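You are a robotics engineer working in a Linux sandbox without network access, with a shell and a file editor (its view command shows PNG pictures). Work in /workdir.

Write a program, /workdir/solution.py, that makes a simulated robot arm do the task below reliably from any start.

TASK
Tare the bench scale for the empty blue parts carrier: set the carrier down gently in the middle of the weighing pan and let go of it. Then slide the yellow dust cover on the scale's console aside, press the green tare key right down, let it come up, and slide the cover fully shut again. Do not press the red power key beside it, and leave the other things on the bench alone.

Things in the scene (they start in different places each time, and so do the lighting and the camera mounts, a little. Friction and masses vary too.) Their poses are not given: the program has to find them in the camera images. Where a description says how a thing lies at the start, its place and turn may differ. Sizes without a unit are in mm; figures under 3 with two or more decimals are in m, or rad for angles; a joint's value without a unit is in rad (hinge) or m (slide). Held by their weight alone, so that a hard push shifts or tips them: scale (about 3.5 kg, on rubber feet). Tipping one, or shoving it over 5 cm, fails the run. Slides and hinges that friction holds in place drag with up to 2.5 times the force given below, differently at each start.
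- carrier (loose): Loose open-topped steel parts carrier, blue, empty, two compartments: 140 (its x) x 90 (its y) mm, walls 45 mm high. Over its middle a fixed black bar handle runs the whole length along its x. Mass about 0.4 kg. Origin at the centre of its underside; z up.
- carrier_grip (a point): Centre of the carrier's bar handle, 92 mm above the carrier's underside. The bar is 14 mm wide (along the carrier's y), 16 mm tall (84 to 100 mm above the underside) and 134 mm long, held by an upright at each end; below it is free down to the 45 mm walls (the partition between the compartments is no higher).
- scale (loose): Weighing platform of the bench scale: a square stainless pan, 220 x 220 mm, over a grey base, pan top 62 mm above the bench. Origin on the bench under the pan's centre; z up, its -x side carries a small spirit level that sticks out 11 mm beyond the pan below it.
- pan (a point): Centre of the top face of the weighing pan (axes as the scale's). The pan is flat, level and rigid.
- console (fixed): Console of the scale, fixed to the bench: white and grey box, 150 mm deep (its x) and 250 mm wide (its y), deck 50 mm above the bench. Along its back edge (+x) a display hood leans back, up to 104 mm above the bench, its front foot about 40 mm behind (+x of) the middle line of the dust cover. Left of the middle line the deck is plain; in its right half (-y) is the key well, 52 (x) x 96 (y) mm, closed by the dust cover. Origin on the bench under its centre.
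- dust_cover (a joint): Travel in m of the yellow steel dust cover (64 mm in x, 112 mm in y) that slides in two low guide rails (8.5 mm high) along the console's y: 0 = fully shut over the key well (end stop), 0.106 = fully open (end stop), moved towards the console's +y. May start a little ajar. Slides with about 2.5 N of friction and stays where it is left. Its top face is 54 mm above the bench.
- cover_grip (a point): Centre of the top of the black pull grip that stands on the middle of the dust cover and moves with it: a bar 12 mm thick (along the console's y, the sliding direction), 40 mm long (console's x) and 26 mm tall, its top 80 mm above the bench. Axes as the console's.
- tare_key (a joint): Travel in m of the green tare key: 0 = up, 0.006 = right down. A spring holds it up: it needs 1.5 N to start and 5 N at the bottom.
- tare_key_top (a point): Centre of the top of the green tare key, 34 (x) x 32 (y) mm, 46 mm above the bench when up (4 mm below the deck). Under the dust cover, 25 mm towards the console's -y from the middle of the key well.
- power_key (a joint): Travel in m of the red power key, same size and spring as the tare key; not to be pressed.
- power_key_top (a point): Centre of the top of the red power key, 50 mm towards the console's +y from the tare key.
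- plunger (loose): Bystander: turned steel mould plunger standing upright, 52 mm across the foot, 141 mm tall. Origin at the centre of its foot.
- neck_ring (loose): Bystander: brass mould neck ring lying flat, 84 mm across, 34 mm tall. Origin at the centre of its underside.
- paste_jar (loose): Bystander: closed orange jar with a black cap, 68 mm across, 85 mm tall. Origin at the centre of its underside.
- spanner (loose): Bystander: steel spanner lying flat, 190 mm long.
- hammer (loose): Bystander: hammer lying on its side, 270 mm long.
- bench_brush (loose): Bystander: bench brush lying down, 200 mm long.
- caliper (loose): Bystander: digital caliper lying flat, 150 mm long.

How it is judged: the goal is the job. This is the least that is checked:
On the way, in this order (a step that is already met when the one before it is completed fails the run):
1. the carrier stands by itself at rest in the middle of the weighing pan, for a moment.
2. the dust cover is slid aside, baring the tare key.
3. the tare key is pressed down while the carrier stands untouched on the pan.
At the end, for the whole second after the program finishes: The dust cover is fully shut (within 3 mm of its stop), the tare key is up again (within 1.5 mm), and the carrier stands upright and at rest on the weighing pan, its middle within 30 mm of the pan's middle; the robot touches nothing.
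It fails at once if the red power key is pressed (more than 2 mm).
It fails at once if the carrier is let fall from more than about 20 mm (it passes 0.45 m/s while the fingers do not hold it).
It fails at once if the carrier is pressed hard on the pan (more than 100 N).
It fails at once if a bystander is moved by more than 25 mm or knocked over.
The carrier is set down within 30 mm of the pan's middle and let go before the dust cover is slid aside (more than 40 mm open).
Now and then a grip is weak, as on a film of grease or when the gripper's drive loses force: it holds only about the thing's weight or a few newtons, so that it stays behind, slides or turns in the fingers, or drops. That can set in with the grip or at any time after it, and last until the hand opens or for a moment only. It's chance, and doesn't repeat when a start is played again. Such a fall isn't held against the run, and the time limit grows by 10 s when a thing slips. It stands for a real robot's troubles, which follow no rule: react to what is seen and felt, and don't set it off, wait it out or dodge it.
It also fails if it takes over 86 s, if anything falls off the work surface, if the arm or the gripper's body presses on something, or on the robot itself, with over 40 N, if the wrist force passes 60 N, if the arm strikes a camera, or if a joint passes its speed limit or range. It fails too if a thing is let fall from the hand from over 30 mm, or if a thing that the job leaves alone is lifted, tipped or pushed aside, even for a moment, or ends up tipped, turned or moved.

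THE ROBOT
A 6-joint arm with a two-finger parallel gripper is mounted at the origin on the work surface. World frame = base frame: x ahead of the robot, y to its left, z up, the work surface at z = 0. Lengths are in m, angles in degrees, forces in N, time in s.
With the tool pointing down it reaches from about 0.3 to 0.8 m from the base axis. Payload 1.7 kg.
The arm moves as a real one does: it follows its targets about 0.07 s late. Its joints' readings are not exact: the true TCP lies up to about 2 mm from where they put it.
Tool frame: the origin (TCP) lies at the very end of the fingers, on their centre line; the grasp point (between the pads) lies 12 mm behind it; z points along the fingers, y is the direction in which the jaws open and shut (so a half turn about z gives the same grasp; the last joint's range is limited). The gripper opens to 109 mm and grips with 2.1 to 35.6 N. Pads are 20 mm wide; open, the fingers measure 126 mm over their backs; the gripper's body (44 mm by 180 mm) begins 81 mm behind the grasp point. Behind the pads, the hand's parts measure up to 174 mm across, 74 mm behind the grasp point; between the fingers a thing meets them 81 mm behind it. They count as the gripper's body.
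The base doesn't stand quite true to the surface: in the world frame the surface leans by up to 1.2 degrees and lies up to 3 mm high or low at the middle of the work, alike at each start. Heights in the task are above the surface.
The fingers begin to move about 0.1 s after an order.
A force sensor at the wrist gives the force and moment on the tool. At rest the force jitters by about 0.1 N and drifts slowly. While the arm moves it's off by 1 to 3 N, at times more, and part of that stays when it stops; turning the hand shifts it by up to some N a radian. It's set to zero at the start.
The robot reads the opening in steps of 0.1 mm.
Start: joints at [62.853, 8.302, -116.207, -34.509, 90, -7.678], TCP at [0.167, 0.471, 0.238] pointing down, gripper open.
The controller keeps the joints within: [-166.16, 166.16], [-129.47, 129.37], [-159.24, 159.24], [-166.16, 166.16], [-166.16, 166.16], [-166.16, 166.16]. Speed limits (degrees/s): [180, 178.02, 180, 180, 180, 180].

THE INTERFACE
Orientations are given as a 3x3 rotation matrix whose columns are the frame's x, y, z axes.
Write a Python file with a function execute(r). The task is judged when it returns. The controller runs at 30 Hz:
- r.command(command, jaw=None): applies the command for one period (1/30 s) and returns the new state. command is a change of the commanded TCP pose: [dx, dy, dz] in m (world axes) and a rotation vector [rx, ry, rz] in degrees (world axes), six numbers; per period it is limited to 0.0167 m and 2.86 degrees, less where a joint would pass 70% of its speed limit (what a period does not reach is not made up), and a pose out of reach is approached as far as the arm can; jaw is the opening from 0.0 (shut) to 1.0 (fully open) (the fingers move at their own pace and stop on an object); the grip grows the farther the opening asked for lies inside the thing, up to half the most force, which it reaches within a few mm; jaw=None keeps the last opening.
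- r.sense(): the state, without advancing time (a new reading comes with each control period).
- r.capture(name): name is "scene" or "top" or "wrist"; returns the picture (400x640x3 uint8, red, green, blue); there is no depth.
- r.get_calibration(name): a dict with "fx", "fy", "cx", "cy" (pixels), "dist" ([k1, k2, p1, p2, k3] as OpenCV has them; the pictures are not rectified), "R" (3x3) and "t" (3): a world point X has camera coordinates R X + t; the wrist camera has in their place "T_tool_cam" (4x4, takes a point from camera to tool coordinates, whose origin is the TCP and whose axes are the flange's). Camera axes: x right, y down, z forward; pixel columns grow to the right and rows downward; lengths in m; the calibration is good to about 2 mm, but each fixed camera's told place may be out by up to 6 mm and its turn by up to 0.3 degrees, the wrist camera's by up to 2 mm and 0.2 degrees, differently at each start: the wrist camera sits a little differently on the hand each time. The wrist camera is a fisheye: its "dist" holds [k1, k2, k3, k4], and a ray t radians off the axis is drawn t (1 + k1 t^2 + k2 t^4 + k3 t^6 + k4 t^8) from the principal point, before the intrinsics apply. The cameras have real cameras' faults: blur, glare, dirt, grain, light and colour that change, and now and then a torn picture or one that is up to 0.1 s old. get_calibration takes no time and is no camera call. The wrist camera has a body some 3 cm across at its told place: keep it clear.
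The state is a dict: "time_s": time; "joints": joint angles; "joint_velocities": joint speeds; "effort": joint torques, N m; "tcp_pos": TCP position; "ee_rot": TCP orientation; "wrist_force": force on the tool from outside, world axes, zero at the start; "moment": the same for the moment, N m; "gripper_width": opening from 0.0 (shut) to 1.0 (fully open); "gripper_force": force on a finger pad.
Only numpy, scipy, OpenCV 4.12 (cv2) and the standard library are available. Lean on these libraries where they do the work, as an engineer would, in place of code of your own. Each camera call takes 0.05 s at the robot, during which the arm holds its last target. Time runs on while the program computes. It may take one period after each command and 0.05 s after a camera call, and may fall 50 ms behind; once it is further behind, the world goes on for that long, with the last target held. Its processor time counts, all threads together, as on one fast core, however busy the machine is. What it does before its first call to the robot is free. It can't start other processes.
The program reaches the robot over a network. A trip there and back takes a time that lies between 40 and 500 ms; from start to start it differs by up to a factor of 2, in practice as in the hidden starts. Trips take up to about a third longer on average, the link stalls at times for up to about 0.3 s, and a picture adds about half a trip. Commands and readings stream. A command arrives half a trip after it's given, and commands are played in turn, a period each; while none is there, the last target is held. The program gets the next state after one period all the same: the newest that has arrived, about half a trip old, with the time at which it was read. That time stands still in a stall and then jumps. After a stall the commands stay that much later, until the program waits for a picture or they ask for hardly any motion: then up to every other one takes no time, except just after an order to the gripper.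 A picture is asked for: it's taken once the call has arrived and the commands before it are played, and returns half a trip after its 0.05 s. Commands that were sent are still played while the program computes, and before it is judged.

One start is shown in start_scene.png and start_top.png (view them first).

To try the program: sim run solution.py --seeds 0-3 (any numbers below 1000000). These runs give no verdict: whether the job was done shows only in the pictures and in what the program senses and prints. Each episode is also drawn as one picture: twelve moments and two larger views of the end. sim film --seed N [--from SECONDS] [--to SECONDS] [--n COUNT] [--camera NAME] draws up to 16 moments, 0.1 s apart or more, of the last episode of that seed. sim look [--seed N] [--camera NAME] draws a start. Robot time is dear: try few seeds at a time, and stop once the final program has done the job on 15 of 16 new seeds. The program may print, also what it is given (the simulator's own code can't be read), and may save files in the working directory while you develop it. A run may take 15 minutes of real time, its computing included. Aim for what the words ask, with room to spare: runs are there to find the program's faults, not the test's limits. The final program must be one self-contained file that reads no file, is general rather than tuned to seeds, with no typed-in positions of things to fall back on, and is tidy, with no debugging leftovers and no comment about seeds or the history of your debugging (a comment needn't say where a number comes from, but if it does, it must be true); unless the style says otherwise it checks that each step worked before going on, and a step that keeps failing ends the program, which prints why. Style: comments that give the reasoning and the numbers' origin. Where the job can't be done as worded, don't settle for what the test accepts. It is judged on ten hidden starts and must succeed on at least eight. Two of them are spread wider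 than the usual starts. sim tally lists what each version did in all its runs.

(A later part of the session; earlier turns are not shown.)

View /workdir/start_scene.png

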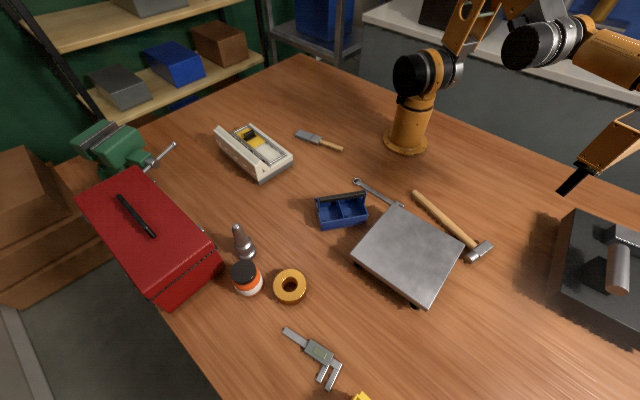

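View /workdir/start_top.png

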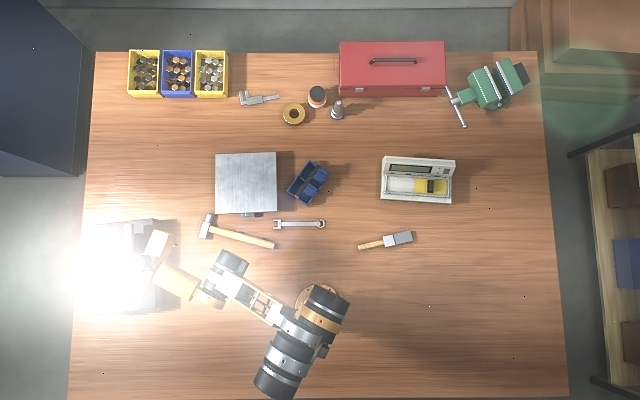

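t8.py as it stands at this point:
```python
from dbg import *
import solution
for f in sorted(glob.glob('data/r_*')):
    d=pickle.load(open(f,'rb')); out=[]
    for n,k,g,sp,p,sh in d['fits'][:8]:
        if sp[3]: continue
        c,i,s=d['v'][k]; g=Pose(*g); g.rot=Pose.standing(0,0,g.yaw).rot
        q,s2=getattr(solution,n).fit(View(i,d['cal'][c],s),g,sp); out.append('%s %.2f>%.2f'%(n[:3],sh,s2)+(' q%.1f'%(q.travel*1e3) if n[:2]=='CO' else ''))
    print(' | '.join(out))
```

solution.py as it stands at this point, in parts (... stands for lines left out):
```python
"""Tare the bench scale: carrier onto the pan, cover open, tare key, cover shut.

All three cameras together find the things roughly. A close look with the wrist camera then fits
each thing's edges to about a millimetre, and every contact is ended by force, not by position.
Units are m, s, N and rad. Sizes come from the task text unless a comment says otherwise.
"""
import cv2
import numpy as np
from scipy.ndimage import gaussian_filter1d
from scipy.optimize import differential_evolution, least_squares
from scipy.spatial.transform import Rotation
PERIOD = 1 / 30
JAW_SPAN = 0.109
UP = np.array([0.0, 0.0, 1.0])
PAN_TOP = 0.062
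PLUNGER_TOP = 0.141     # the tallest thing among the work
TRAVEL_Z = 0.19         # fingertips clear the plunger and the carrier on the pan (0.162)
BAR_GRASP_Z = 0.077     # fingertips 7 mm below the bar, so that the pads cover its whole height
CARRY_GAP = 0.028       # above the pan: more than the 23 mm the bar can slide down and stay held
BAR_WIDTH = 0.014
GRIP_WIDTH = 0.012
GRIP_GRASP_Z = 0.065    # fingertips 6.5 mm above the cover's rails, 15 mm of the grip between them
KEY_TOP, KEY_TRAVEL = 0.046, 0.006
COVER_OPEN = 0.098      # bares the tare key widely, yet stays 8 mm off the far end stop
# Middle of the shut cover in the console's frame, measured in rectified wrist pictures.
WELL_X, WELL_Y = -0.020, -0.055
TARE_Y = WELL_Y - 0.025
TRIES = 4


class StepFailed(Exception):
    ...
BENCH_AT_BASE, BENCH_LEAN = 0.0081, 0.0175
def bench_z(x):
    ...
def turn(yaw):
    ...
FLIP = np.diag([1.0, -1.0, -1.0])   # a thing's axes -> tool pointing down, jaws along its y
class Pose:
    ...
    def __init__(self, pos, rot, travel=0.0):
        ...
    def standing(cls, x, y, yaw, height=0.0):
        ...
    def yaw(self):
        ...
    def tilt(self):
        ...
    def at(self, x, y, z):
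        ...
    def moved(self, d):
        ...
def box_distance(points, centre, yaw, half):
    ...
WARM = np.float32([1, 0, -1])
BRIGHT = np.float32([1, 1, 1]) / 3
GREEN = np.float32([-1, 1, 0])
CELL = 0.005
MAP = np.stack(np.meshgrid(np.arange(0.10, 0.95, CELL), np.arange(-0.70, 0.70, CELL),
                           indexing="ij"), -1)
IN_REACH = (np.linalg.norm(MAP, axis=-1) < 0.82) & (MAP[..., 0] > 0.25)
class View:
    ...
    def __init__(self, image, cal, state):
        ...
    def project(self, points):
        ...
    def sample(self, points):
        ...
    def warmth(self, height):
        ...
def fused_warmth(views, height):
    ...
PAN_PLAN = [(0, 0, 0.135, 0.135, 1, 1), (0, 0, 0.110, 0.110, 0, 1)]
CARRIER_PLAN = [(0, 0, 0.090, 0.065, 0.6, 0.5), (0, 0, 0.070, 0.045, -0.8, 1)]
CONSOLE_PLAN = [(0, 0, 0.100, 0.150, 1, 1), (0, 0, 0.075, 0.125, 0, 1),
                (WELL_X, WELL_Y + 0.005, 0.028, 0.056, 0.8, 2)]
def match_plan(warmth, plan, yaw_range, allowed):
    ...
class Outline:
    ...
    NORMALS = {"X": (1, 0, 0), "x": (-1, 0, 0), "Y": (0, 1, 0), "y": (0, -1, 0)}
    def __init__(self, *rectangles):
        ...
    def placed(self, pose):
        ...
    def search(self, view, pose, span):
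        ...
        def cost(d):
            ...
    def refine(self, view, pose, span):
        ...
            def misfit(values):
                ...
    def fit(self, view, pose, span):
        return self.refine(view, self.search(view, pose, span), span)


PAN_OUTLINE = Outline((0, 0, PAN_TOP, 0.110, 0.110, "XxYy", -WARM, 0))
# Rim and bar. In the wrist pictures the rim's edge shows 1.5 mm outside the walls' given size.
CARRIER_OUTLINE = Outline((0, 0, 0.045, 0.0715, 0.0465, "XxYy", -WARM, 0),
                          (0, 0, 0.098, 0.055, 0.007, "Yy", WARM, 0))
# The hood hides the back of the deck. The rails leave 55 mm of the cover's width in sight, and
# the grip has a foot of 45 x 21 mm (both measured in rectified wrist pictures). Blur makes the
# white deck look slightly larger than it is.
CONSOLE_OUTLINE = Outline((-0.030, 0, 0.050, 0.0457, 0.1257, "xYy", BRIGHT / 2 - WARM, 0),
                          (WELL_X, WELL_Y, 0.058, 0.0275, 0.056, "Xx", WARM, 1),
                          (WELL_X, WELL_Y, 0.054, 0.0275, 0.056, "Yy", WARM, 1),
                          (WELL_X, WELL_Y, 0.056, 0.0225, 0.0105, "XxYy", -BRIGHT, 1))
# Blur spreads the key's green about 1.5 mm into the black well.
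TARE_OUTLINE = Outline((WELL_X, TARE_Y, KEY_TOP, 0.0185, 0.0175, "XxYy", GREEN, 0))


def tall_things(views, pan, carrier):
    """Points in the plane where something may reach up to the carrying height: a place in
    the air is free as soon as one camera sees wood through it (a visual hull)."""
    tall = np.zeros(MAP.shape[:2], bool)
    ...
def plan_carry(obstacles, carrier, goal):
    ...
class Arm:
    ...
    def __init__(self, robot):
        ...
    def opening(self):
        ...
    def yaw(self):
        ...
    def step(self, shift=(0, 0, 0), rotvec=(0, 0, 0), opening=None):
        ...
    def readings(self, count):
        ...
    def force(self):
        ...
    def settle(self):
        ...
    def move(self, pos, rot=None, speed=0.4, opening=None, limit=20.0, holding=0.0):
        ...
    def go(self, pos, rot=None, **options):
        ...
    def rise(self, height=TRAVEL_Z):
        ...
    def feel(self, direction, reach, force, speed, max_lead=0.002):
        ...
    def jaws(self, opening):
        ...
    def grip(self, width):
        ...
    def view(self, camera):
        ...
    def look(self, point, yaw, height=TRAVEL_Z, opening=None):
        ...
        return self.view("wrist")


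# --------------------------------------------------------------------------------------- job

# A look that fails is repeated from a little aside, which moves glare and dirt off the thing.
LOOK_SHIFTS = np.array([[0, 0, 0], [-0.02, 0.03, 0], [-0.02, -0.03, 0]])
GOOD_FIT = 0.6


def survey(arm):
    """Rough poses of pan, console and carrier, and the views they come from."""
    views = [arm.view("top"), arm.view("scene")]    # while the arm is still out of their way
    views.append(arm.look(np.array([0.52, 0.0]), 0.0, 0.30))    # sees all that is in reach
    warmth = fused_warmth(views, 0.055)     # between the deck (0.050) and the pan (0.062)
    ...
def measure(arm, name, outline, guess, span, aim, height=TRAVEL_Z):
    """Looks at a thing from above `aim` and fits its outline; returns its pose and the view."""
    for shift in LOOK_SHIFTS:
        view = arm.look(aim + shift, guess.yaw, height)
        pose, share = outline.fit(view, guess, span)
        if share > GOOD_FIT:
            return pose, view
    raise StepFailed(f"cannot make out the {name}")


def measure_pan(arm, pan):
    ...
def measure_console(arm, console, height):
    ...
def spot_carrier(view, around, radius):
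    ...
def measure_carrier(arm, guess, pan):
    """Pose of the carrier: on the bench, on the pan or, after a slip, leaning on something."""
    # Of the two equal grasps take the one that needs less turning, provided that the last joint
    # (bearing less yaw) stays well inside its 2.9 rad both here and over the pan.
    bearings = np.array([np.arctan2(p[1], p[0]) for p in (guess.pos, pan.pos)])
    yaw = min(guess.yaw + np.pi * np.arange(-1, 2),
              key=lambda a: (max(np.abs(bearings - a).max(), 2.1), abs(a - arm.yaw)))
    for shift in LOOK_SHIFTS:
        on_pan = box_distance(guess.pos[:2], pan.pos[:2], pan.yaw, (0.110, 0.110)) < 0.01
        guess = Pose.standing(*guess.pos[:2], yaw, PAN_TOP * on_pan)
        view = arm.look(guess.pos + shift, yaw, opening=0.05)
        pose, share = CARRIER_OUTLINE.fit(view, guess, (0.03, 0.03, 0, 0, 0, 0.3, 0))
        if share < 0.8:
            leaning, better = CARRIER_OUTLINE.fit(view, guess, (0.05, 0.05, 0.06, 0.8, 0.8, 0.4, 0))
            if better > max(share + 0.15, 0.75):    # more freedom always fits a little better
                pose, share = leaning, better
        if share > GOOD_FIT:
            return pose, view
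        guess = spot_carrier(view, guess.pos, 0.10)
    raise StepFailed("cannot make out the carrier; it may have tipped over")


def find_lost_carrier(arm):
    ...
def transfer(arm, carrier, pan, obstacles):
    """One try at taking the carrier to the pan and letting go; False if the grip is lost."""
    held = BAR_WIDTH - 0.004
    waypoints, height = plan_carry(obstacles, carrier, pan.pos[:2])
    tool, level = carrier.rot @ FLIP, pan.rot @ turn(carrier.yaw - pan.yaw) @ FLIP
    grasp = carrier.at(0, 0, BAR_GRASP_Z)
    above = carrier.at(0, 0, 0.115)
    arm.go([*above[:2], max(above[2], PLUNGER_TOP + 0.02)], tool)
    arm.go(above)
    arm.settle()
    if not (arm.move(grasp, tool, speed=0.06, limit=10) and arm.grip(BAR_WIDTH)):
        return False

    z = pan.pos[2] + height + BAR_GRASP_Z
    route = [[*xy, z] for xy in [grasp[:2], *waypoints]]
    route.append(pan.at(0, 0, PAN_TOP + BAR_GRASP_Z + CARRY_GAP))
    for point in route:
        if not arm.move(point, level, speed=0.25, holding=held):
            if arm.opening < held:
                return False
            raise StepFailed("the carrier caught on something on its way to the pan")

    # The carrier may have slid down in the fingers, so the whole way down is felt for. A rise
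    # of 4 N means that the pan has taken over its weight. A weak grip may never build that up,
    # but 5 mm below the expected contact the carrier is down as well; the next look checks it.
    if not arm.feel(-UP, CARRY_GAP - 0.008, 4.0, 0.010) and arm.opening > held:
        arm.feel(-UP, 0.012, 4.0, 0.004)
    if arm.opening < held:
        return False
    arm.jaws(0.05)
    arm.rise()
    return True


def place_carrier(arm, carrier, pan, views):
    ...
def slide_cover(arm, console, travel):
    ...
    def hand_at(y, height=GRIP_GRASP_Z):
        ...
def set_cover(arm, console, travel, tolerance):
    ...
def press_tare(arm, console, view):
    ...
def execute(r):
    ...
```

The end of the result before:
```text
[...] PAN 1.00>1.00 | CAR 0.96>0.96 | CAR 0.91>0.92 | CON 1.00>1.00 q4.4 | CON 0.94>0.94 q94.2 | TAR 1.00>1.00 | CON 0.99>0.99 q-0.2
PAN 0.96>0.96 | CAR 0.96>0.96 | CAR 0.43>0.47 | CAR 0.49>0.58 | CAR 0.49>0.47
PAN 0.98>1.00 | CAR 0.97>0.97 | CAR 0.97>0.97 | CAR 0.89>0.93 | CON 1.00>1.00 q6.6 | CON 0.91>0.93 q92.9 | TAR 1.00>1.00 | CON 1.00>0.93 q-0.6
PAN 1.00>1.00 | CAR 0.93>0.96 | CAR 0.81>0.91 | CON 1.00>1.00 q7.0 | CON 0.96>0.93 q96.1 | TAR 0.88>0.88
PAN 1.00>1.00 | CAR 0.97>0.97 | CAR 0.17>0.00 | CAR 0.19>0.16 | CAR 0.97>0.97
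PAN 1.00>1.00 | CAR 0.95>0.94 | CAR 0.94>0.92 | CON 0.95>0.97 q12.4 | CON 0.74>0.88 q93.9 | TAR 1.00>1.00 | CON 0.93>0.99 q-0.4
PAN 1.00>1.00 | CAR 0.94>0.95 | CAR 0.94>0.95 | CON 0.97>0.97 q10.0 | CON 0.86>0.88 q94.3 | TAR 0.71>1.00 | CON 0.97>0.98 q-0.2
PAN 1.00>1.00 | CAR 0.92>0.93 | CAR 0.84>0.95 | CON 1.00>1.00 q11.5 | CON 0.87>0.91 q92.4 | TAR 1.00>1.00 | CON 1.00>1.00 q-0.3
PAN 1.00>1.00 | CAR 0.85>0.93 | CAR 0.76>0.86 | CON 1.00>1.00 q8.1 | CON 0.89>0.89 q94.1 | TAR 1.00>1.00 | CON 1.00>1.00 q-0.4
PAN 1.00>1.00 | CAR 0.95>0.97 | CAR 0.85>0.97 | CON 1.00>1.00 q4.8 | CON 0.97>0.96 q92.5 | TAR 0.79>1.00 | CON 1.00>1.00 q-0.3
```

```bash
cd /workdir; python3 - <<'E'
s=open('solution.py').read()
def rep(a,b):
    global s
    assert s.count(a)==1,a
    s=s.replace(a,b)
rep('''    for shift in LOOK_SHIFTS:
        view = arm.look(aim + shift, guess.yaw, height)
        pose, share = outline.fit(view, guess, span)
        if share > GOOD_FIT:
            return pose, view
    raise StepFailed(f"cannot make out the {name}")
''','''    looks = []
    for shift in LOOK_SHIFTS:
        view = arm.look(aim + shift, guess.yaw, height)
        pose, share = outline.fit(view, guess, span)
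        looks.append((share, pose, view))
        if share > GOOD_FIT:
            break
    share, pose, view = max(looks, key=lambda look: look[0])
    if share < USABLE_FIT:
        raise StepFailed(f"cannot make out the {name}")
    return pose, view
''')
rep("GOOD_FIT = 0.6\n","# Share of an outline found on edges. Clear pictures give about 0.9; glare can wipe out half.\nGOOD_FIT, USABLE_FIT = 0.6, 0.45\n")
rep("about 1.5 mm into the black well","about 1 mm into the black well")
rep("0.0185, 0.0175","0.018, 0.017")
rep("but 5 mm below the expected","but 4 mm below the expected")
rep("# Middle of the shut cover in the console's frame, measured in rectified wrist pictures.","# Middle of the shut cover in the console's frame, measured in wrist pictures of it at its stop.")
rep("each thing's edges to about a millimetre, and every contact is ended by force, not by position.","each thing's edges. The camera's mount and the joints leave errors of a few millimetres, so the\npan, the key's bottom and the cover's stop are felt for, and each step is checked afterwards.")
open('solution.py','w').write(s)
E
python3 t8.py | grep -o 'TAR [0-9.>]*' | tr '\n' ' '; echo; sim run solution.py --seeds 100-107
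```

```text
TAR 0.67>0.92 TAR 1.00>0.88 TAR 0.83>0.92 TAR 1.00>0.79 TAR 1.00>0.75 TAR 0.88>0.96 TAR 1.00>0.92 TAR 0.71>0.92 TAR 1.00>1.00 TAR 1.00>0.75 TAR 0.79>1.00 
seed 100: ran (59.13 s, 0.57 s of it while the program computed)
  peaks (forces smoothed over 0.04 s; joint_speed as a share of its limit): {'wrist_N': 22.45, 'joint_speed': 0.6}
  printed:
    the carrier is not in the hand: looking for it
    carrier stands 3.7 mm from the middle of the pan
    cover seen 93.3 mm open
    tare key went 6.9 mm down and came back with 2.5 N
    cover seen -0.1 mm open
    scale tared
seed 101: ran (47.68 s, 0.47 s of it while the program computed)
  peaks (forces smoothed over 0.04 s; joint_speed as a share of its limit): {'wrist_N': 18.47, 'joint_speed': 0.39}
  printed:
    carrier stands 2.8 mm from the middle of the pan
    cover seen 95.2 mm open
    tare key went 6.0 mm down and came back with 2.7 N
    cover seen -0.3 mm open
    scale tared
seed 102: ran (46.49 s, 0.54 s of it while the program computed)
  peaks (forces smoothed over 0.04 s; joint_speed as a share of its limit): {'wrist_N': 19.16, 'joint_speed': 0.45}
  printed:
    carrier stands 4.8 mm from the middle of the pan
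    cover seen 95.4 mm open
    tare key went 6.8 mm down and came back with 2.7 N
    cover seen -0.4 mm open
    scale tared
seed 103: ran (48.23 s, 0.48 s of it while the program computed)
  peaks (forces smoothed over 0.04 s; joint_speed as a share of its limit): {'wrist_N': 22.19, 'joint_speed': 0.42}
  printed:
    carrier stands 6.6 mm from the middle of the pan
    cover seen 92.3 mm open
    tare key went 6.3 mm down and came back with 2.2 N
    cover seen -0.1 mm open
    scale tared
seed 104: ran (47.6 s, 0.5 s of it while the program computed)
  peaks (forces smoothed over 0.04 s; joint_speed as a share of its limit): {'wrist_N': 18.97, 'joint_speed': 0.51}
  printed:
    carrier stands 4.6 mm from the middle of the pan
    cover seen 94.3 mm open
    tare key went 6.6 mm down and came back with 2.6 N
    cover seen 0.1 mm open
    scale tared
seed 105: ran (48.18 s, 0.52 s of it while the program computed)
  peaks (forces smoothed over 0.04 s; joint_speed as a share of its limit): {'wrist_N': 23.27, 'joint_speed': 0.39}
  printed:
    carrier stands 5.8 mm from the middle of the pan
    cover seen 91.0 mm open
    tare key went 6.8 mm down and came back with 1.9 N
    cover seen -0.2 mm open
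    scale tared
seed 106: ran (48.83 s, 0.68 s of it while the program computed)
  peaks (forces smoothed over 0.04 s; joint_speed as a share of its limit): {'wrist_N': 16.86, 'joint_speed': 0.41}
  printed:
    carrier stands 1.6 mm from the middle of the pan
    cover seen 93.5 mm open
    tare key went 6.2 mm down and came back with 2.1 N
    cover seen -0.1 mm open
    scale tared
seed 107: ran (45.95 s, 0.51 s of it while the program computed)
  peaks (forces smoothed over 0.04 s; joint_speed as a share of its limit): {'wrist_N': 20.09, 'joint_speed': 0.33}
  printed:
    carrier stands 5.4 mm from the middle of the pan
    cover seen 92.0 mm open
    tare key went 6.8 mm down and came back with 2.5 N
    cover seen -0.1 mm open
    scale tared
seed 100 drawn, picture: /workdir/pics/film_42_100.png
seed 101 drawn, picture: /workdir/pics/film_42_101.png
seed 102 drawn, picture: /workdir/pics/film_42_102.png
seed 103 drawn, picture: /workdir/pics/film_42_103.png
seed 104 drawn, picture: /workdir/pics/film_42_104.png
seed 105 drawn, picture: /workdir/pics/film_42_105.png
seed 106 drawn, picture: /workdir/pics/film_42_106.png
seed 107 drawn, picture: /workdir/pics/film_42_107.png
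8 run
```

```bash
cd /workdir; sim tally | tail -4; ls pics | grep -E '_1(08|09|1[0-5])\.png' || sim run solution.py --seeds 108-115
for s in $(seq 100 115); do p=$(sim look --seed $s --camera top | awk '{print $2}'); cp $p data/start_$s.png; done
python3 - <<'E'
import cv2,numpy as np,glob
for name,S in(('a',range(100,108)),('b',range(108,116))):
    I=[]
    for s in S:
        a=cv2.resize(cv2.imread(f'data/start_{s}.png')[40:280,120:500],(480,300)); f=cv2.imread(sorted(glob.glob(f'pics/film_*_{s}.png'))[-1])
        b=cv2.resize(f[775:1005,710:1075],(480,300)); cv2.putText(a,str(s),(5,20),0,.7,(0,255,0),2); I.append(np.hstack([a,b]))
    cv2.imwrite(f'cmp_{name}.png',np.vstack([np.hstack(I[i:i+2]) for i in range(0,8,2)]))
E
```

View /workdir/cmp_a.png

View /workdir/cmp_b.png

```text
version 6, dev.py: 4 runs, on seeds 3-5,7; peak wrist force 24 N, highest fall 0 mm, largest shift of a thing to be left alone 0 mm
version 7, dev.py: 6 runs, on seeds 8-13; peak wrist force 26 N, highest fall 0 mm, largest shift of a thing to be left alone 0 mm
version 8, dev_drop.py: 3 runs, on seeds 8-9,11; peak wrist force 6 N, highest fall 66 mm, largest shift of a thing to be left alone 0 mm
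version 9, solution.py as it stands: 8 runs, on seeds 100-107; peak wrist force 23 N, highest fall 0 mm, largest shift of a thing to be left alone 0 mm
seed 108: ran (46.51 s, 0.76 s of it while the program computed)
  peaks (forces smoothed over 0.04 s; joint_speed as a share of its limit): {'wrist_N': 17.54, 'joint_speed': 0.58}
  printed:
    carrier stands 3.9 mm from the middle of the pan
    cover seen 92.9 mm open
    tare key went 6.7 mm down and came back with 2.5 N
    cover seen 0.3 mm open
    scale tared
seed 109: ran (47.53 s, 0.52 s of it while the program computed)
  peaks (forces smoothed over 0.04 s; joint_speed as a share of its limit): {'wrist_N': 18.46, 'joint_speed': 0.53}
  printed:
    carrier stands 2.1 mm from the middle of the pan
    cover seen 92.0 mm open
    tare key went 6.2 mm down and came back with 2.2 N
    cover seen -0.1 mm open
    scale tared
seed 110: ran (50.64 s, 0.47 s of it while the program computed)
  peaks (forces smoothed over 0.04 s; joint_speed as a share of its limit): {'wrist_N': 22.47, 'joint_speed': 0.44}
  printed:
    carrier stands 3.1 mm from the middle of the pan
    cover seen 94.8 mm open
    tare key went 6.3 mm down and came back with 2.5 N
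    cover seen -0.3 mm open
    scale tared
seed 111: ran (47.26 s, 0.56 s of it while the program computed)
  peaks (forces smoothed over 0.04 s; joint_speed as a share of its limit): {'wrist_N': 21.44, 'joint_speed': 0.41}
  printed:
    carrier stands 5.3 mm from the middle of the pan
    cover seen 93.4 mm open
    tare key went 6.8 mm down and came back with 2.7 N
    cover seen -0.4 mm open
    scale tared
seed 112: ran (46.08 s, 0.49 s of it while the program computed)
  peaks (forces smoothed over 0.04 s; joint_speed as a share of its limit): {'wrist_N': 22.88, 'joint_speed': 0.63}
  printed:
    carrier stands 2.7 mm from the middle of the pan
    cover seen 92.9 mm open
    tare key went 6.8 mm down and came back with 2.7 N
    cover seen -0.3 mm open
    scale tared
seed 113: ran (46.6 s, 0.51 s of it while the program computed)
  peaks (forces smoothed over 0.04 s; joint_speed as a share of its limit): {'wrist_N': 22.08, 'joint_speed': 0.38}
  printed:
    carrier stands 5.6 mm from the middle of the pan
    cover seen 93.4 mm open
    tare key went 6.1 mm down and came back with 2.5 N
    cover seen -0.2 mm open
    scale tared
seed 114: ran (47.58 s, 0.52 s of it while the program computed)
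  peaks (forces smoothed over 0.04 s; joint_speed as a share of its limit): {'wrist_N': 20.15, 'joint_speed': 0.38}
  printed:
    carrier stands 5.3 mm from the middle of the pan
    cover seen 93.6 mm open
    tare key went 6.0 mm down and came back with 2.4 N
    cover seen 0.0 mm open
    scale tared
seed 115: ran (48.8 s, 0.51 s of it while the program computed)
  peaks (forces smoothed over 0.04 s; joint_speed as a share of its limit): {'wrist_N': 23.98, 'joint_speed': 0.34}
  printed:
    carrier stands 4.3 mm from the middle of the pan
    cover seen 94.1 mm open
    tare key went 6.1 mm down and came back with 2.2 N
    cover seen -0.5 mm open
    scale tared
seed 108 drawn, picture: /workdir/pics/film_50_108.png
seed 109 drawn, picture: /workdir/pics/film_50_109.png
seed 110 drawn, picture: /workdir/pics/film_50_110.png
seed 111 drawn, picture: /workdir/pics/film_50_111.png
seed 112 drawn, picture: /workdir/pics/film_50_112.png
seed 113 drawn, picture: /workdir/pics/film_50_113.png
seed 114 drawn, picture: /workdir/pics/film_50_114.png
seed 115 drawn, picture: /workdir/pics/film_50_115.png
8 run
```

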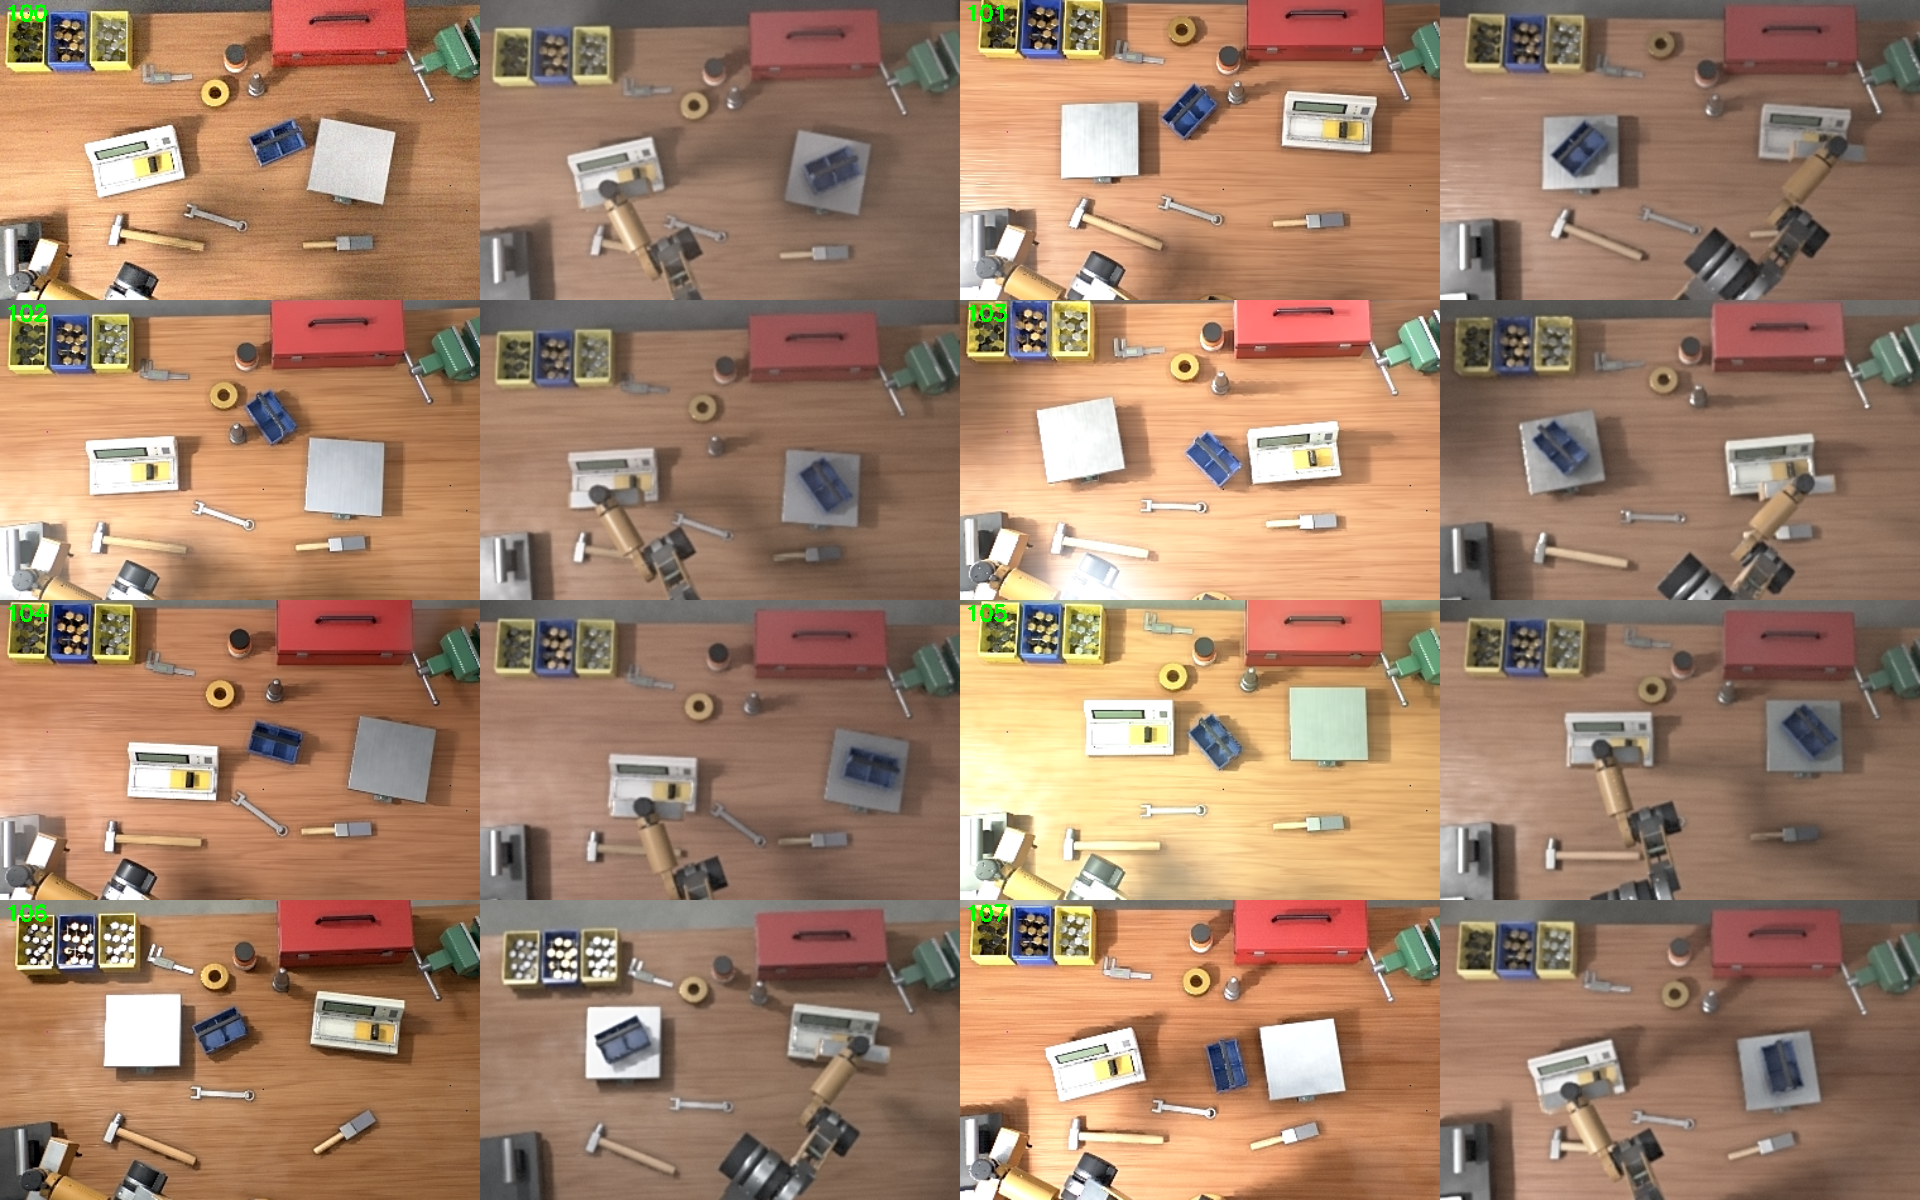

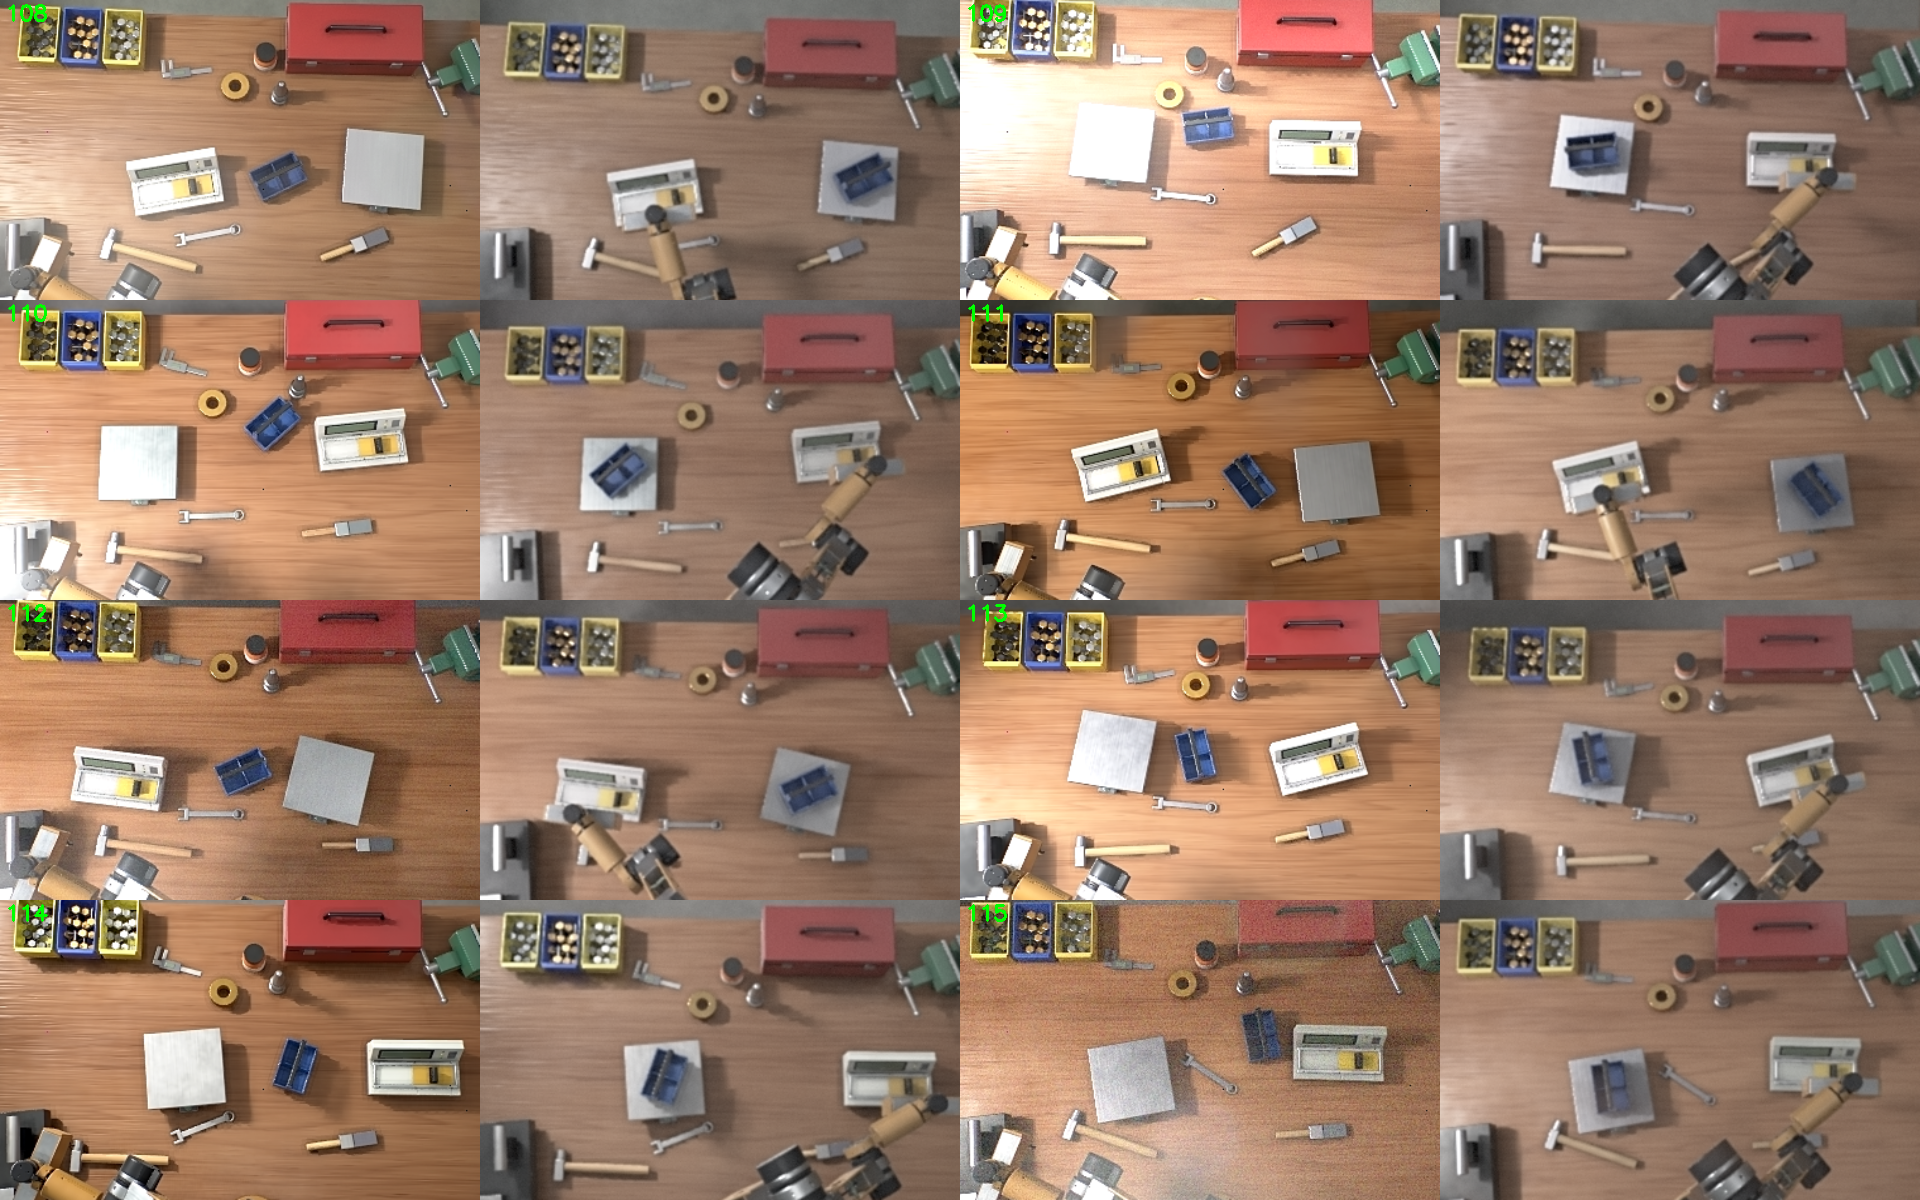

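```bash
cd /workdir; sim tally; grep -nE 'open\(|pickle|seed|debug' solution.py; wc -l solution.py; mkdir -p dev && mv probe*.py t[0-9].py vis.py arm0.py rec.py inj.py dbg.py show.py dev.py dev_drop.py m.png cmp_*.png data dev/; ls
```

```text
version 1, probe0.py: 1 runs, on seeds 0; peak wrist force 0 N, highest fall 0 mm, largest shift of a thing to be left alone 0 mm
version 2, probe1.py: 8 runs, on seeds 0-7; peak wrist force 2 N, highest fall 0 mm, largest shift of a thing to be left alone 0 mm
version 3, probe2.py: 4 runs, on seeds 0-3; peak wrist force 60 N, highest fall 0 mm, largest shift of a thing to be left alone 0 mm
version 4, dev.py: 2 runs, on seeds 0-1; peak wrist force 22 N, highest fall 0 mm, largest shift of a thing to be left alone 0 mm
version 5, dev.py: 6 runs, on seeds 2-7; peak wrist force 108 N, highest fall 0 mm, largest shift of a thing to be left alone 0 mm
version 6, dev.py: 4 runs, on seeds 3-5,7; peak wrist force 24 N, highest fall 0 mm, largest shift of a thing to be left alone 0 mm
version 7, dev.py: 6 runs, on seeds 8-13; peak wrist force 26 N, highest fall 0 mm, largest shift of a thing to be left alone 0 mm
version 8, dev_drop.py: 3 runs, on seeds 8-9,11; peak wrist force 6 N, highest fall 66 mm, largest shift of a thing to be left alone 0 mm
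version 9, solution.py as it stands: 16 runs, on seeds 100-115; peak wrist force 24 N, highest fall 0 mm, largest shift of a thing to be left alone 0 mm
221:                                      tol=0.01, seed=0, polish=False, vectorized=True,
664 solution.py
dev
pics
solution.py
start_scene.png
start_top.png
```

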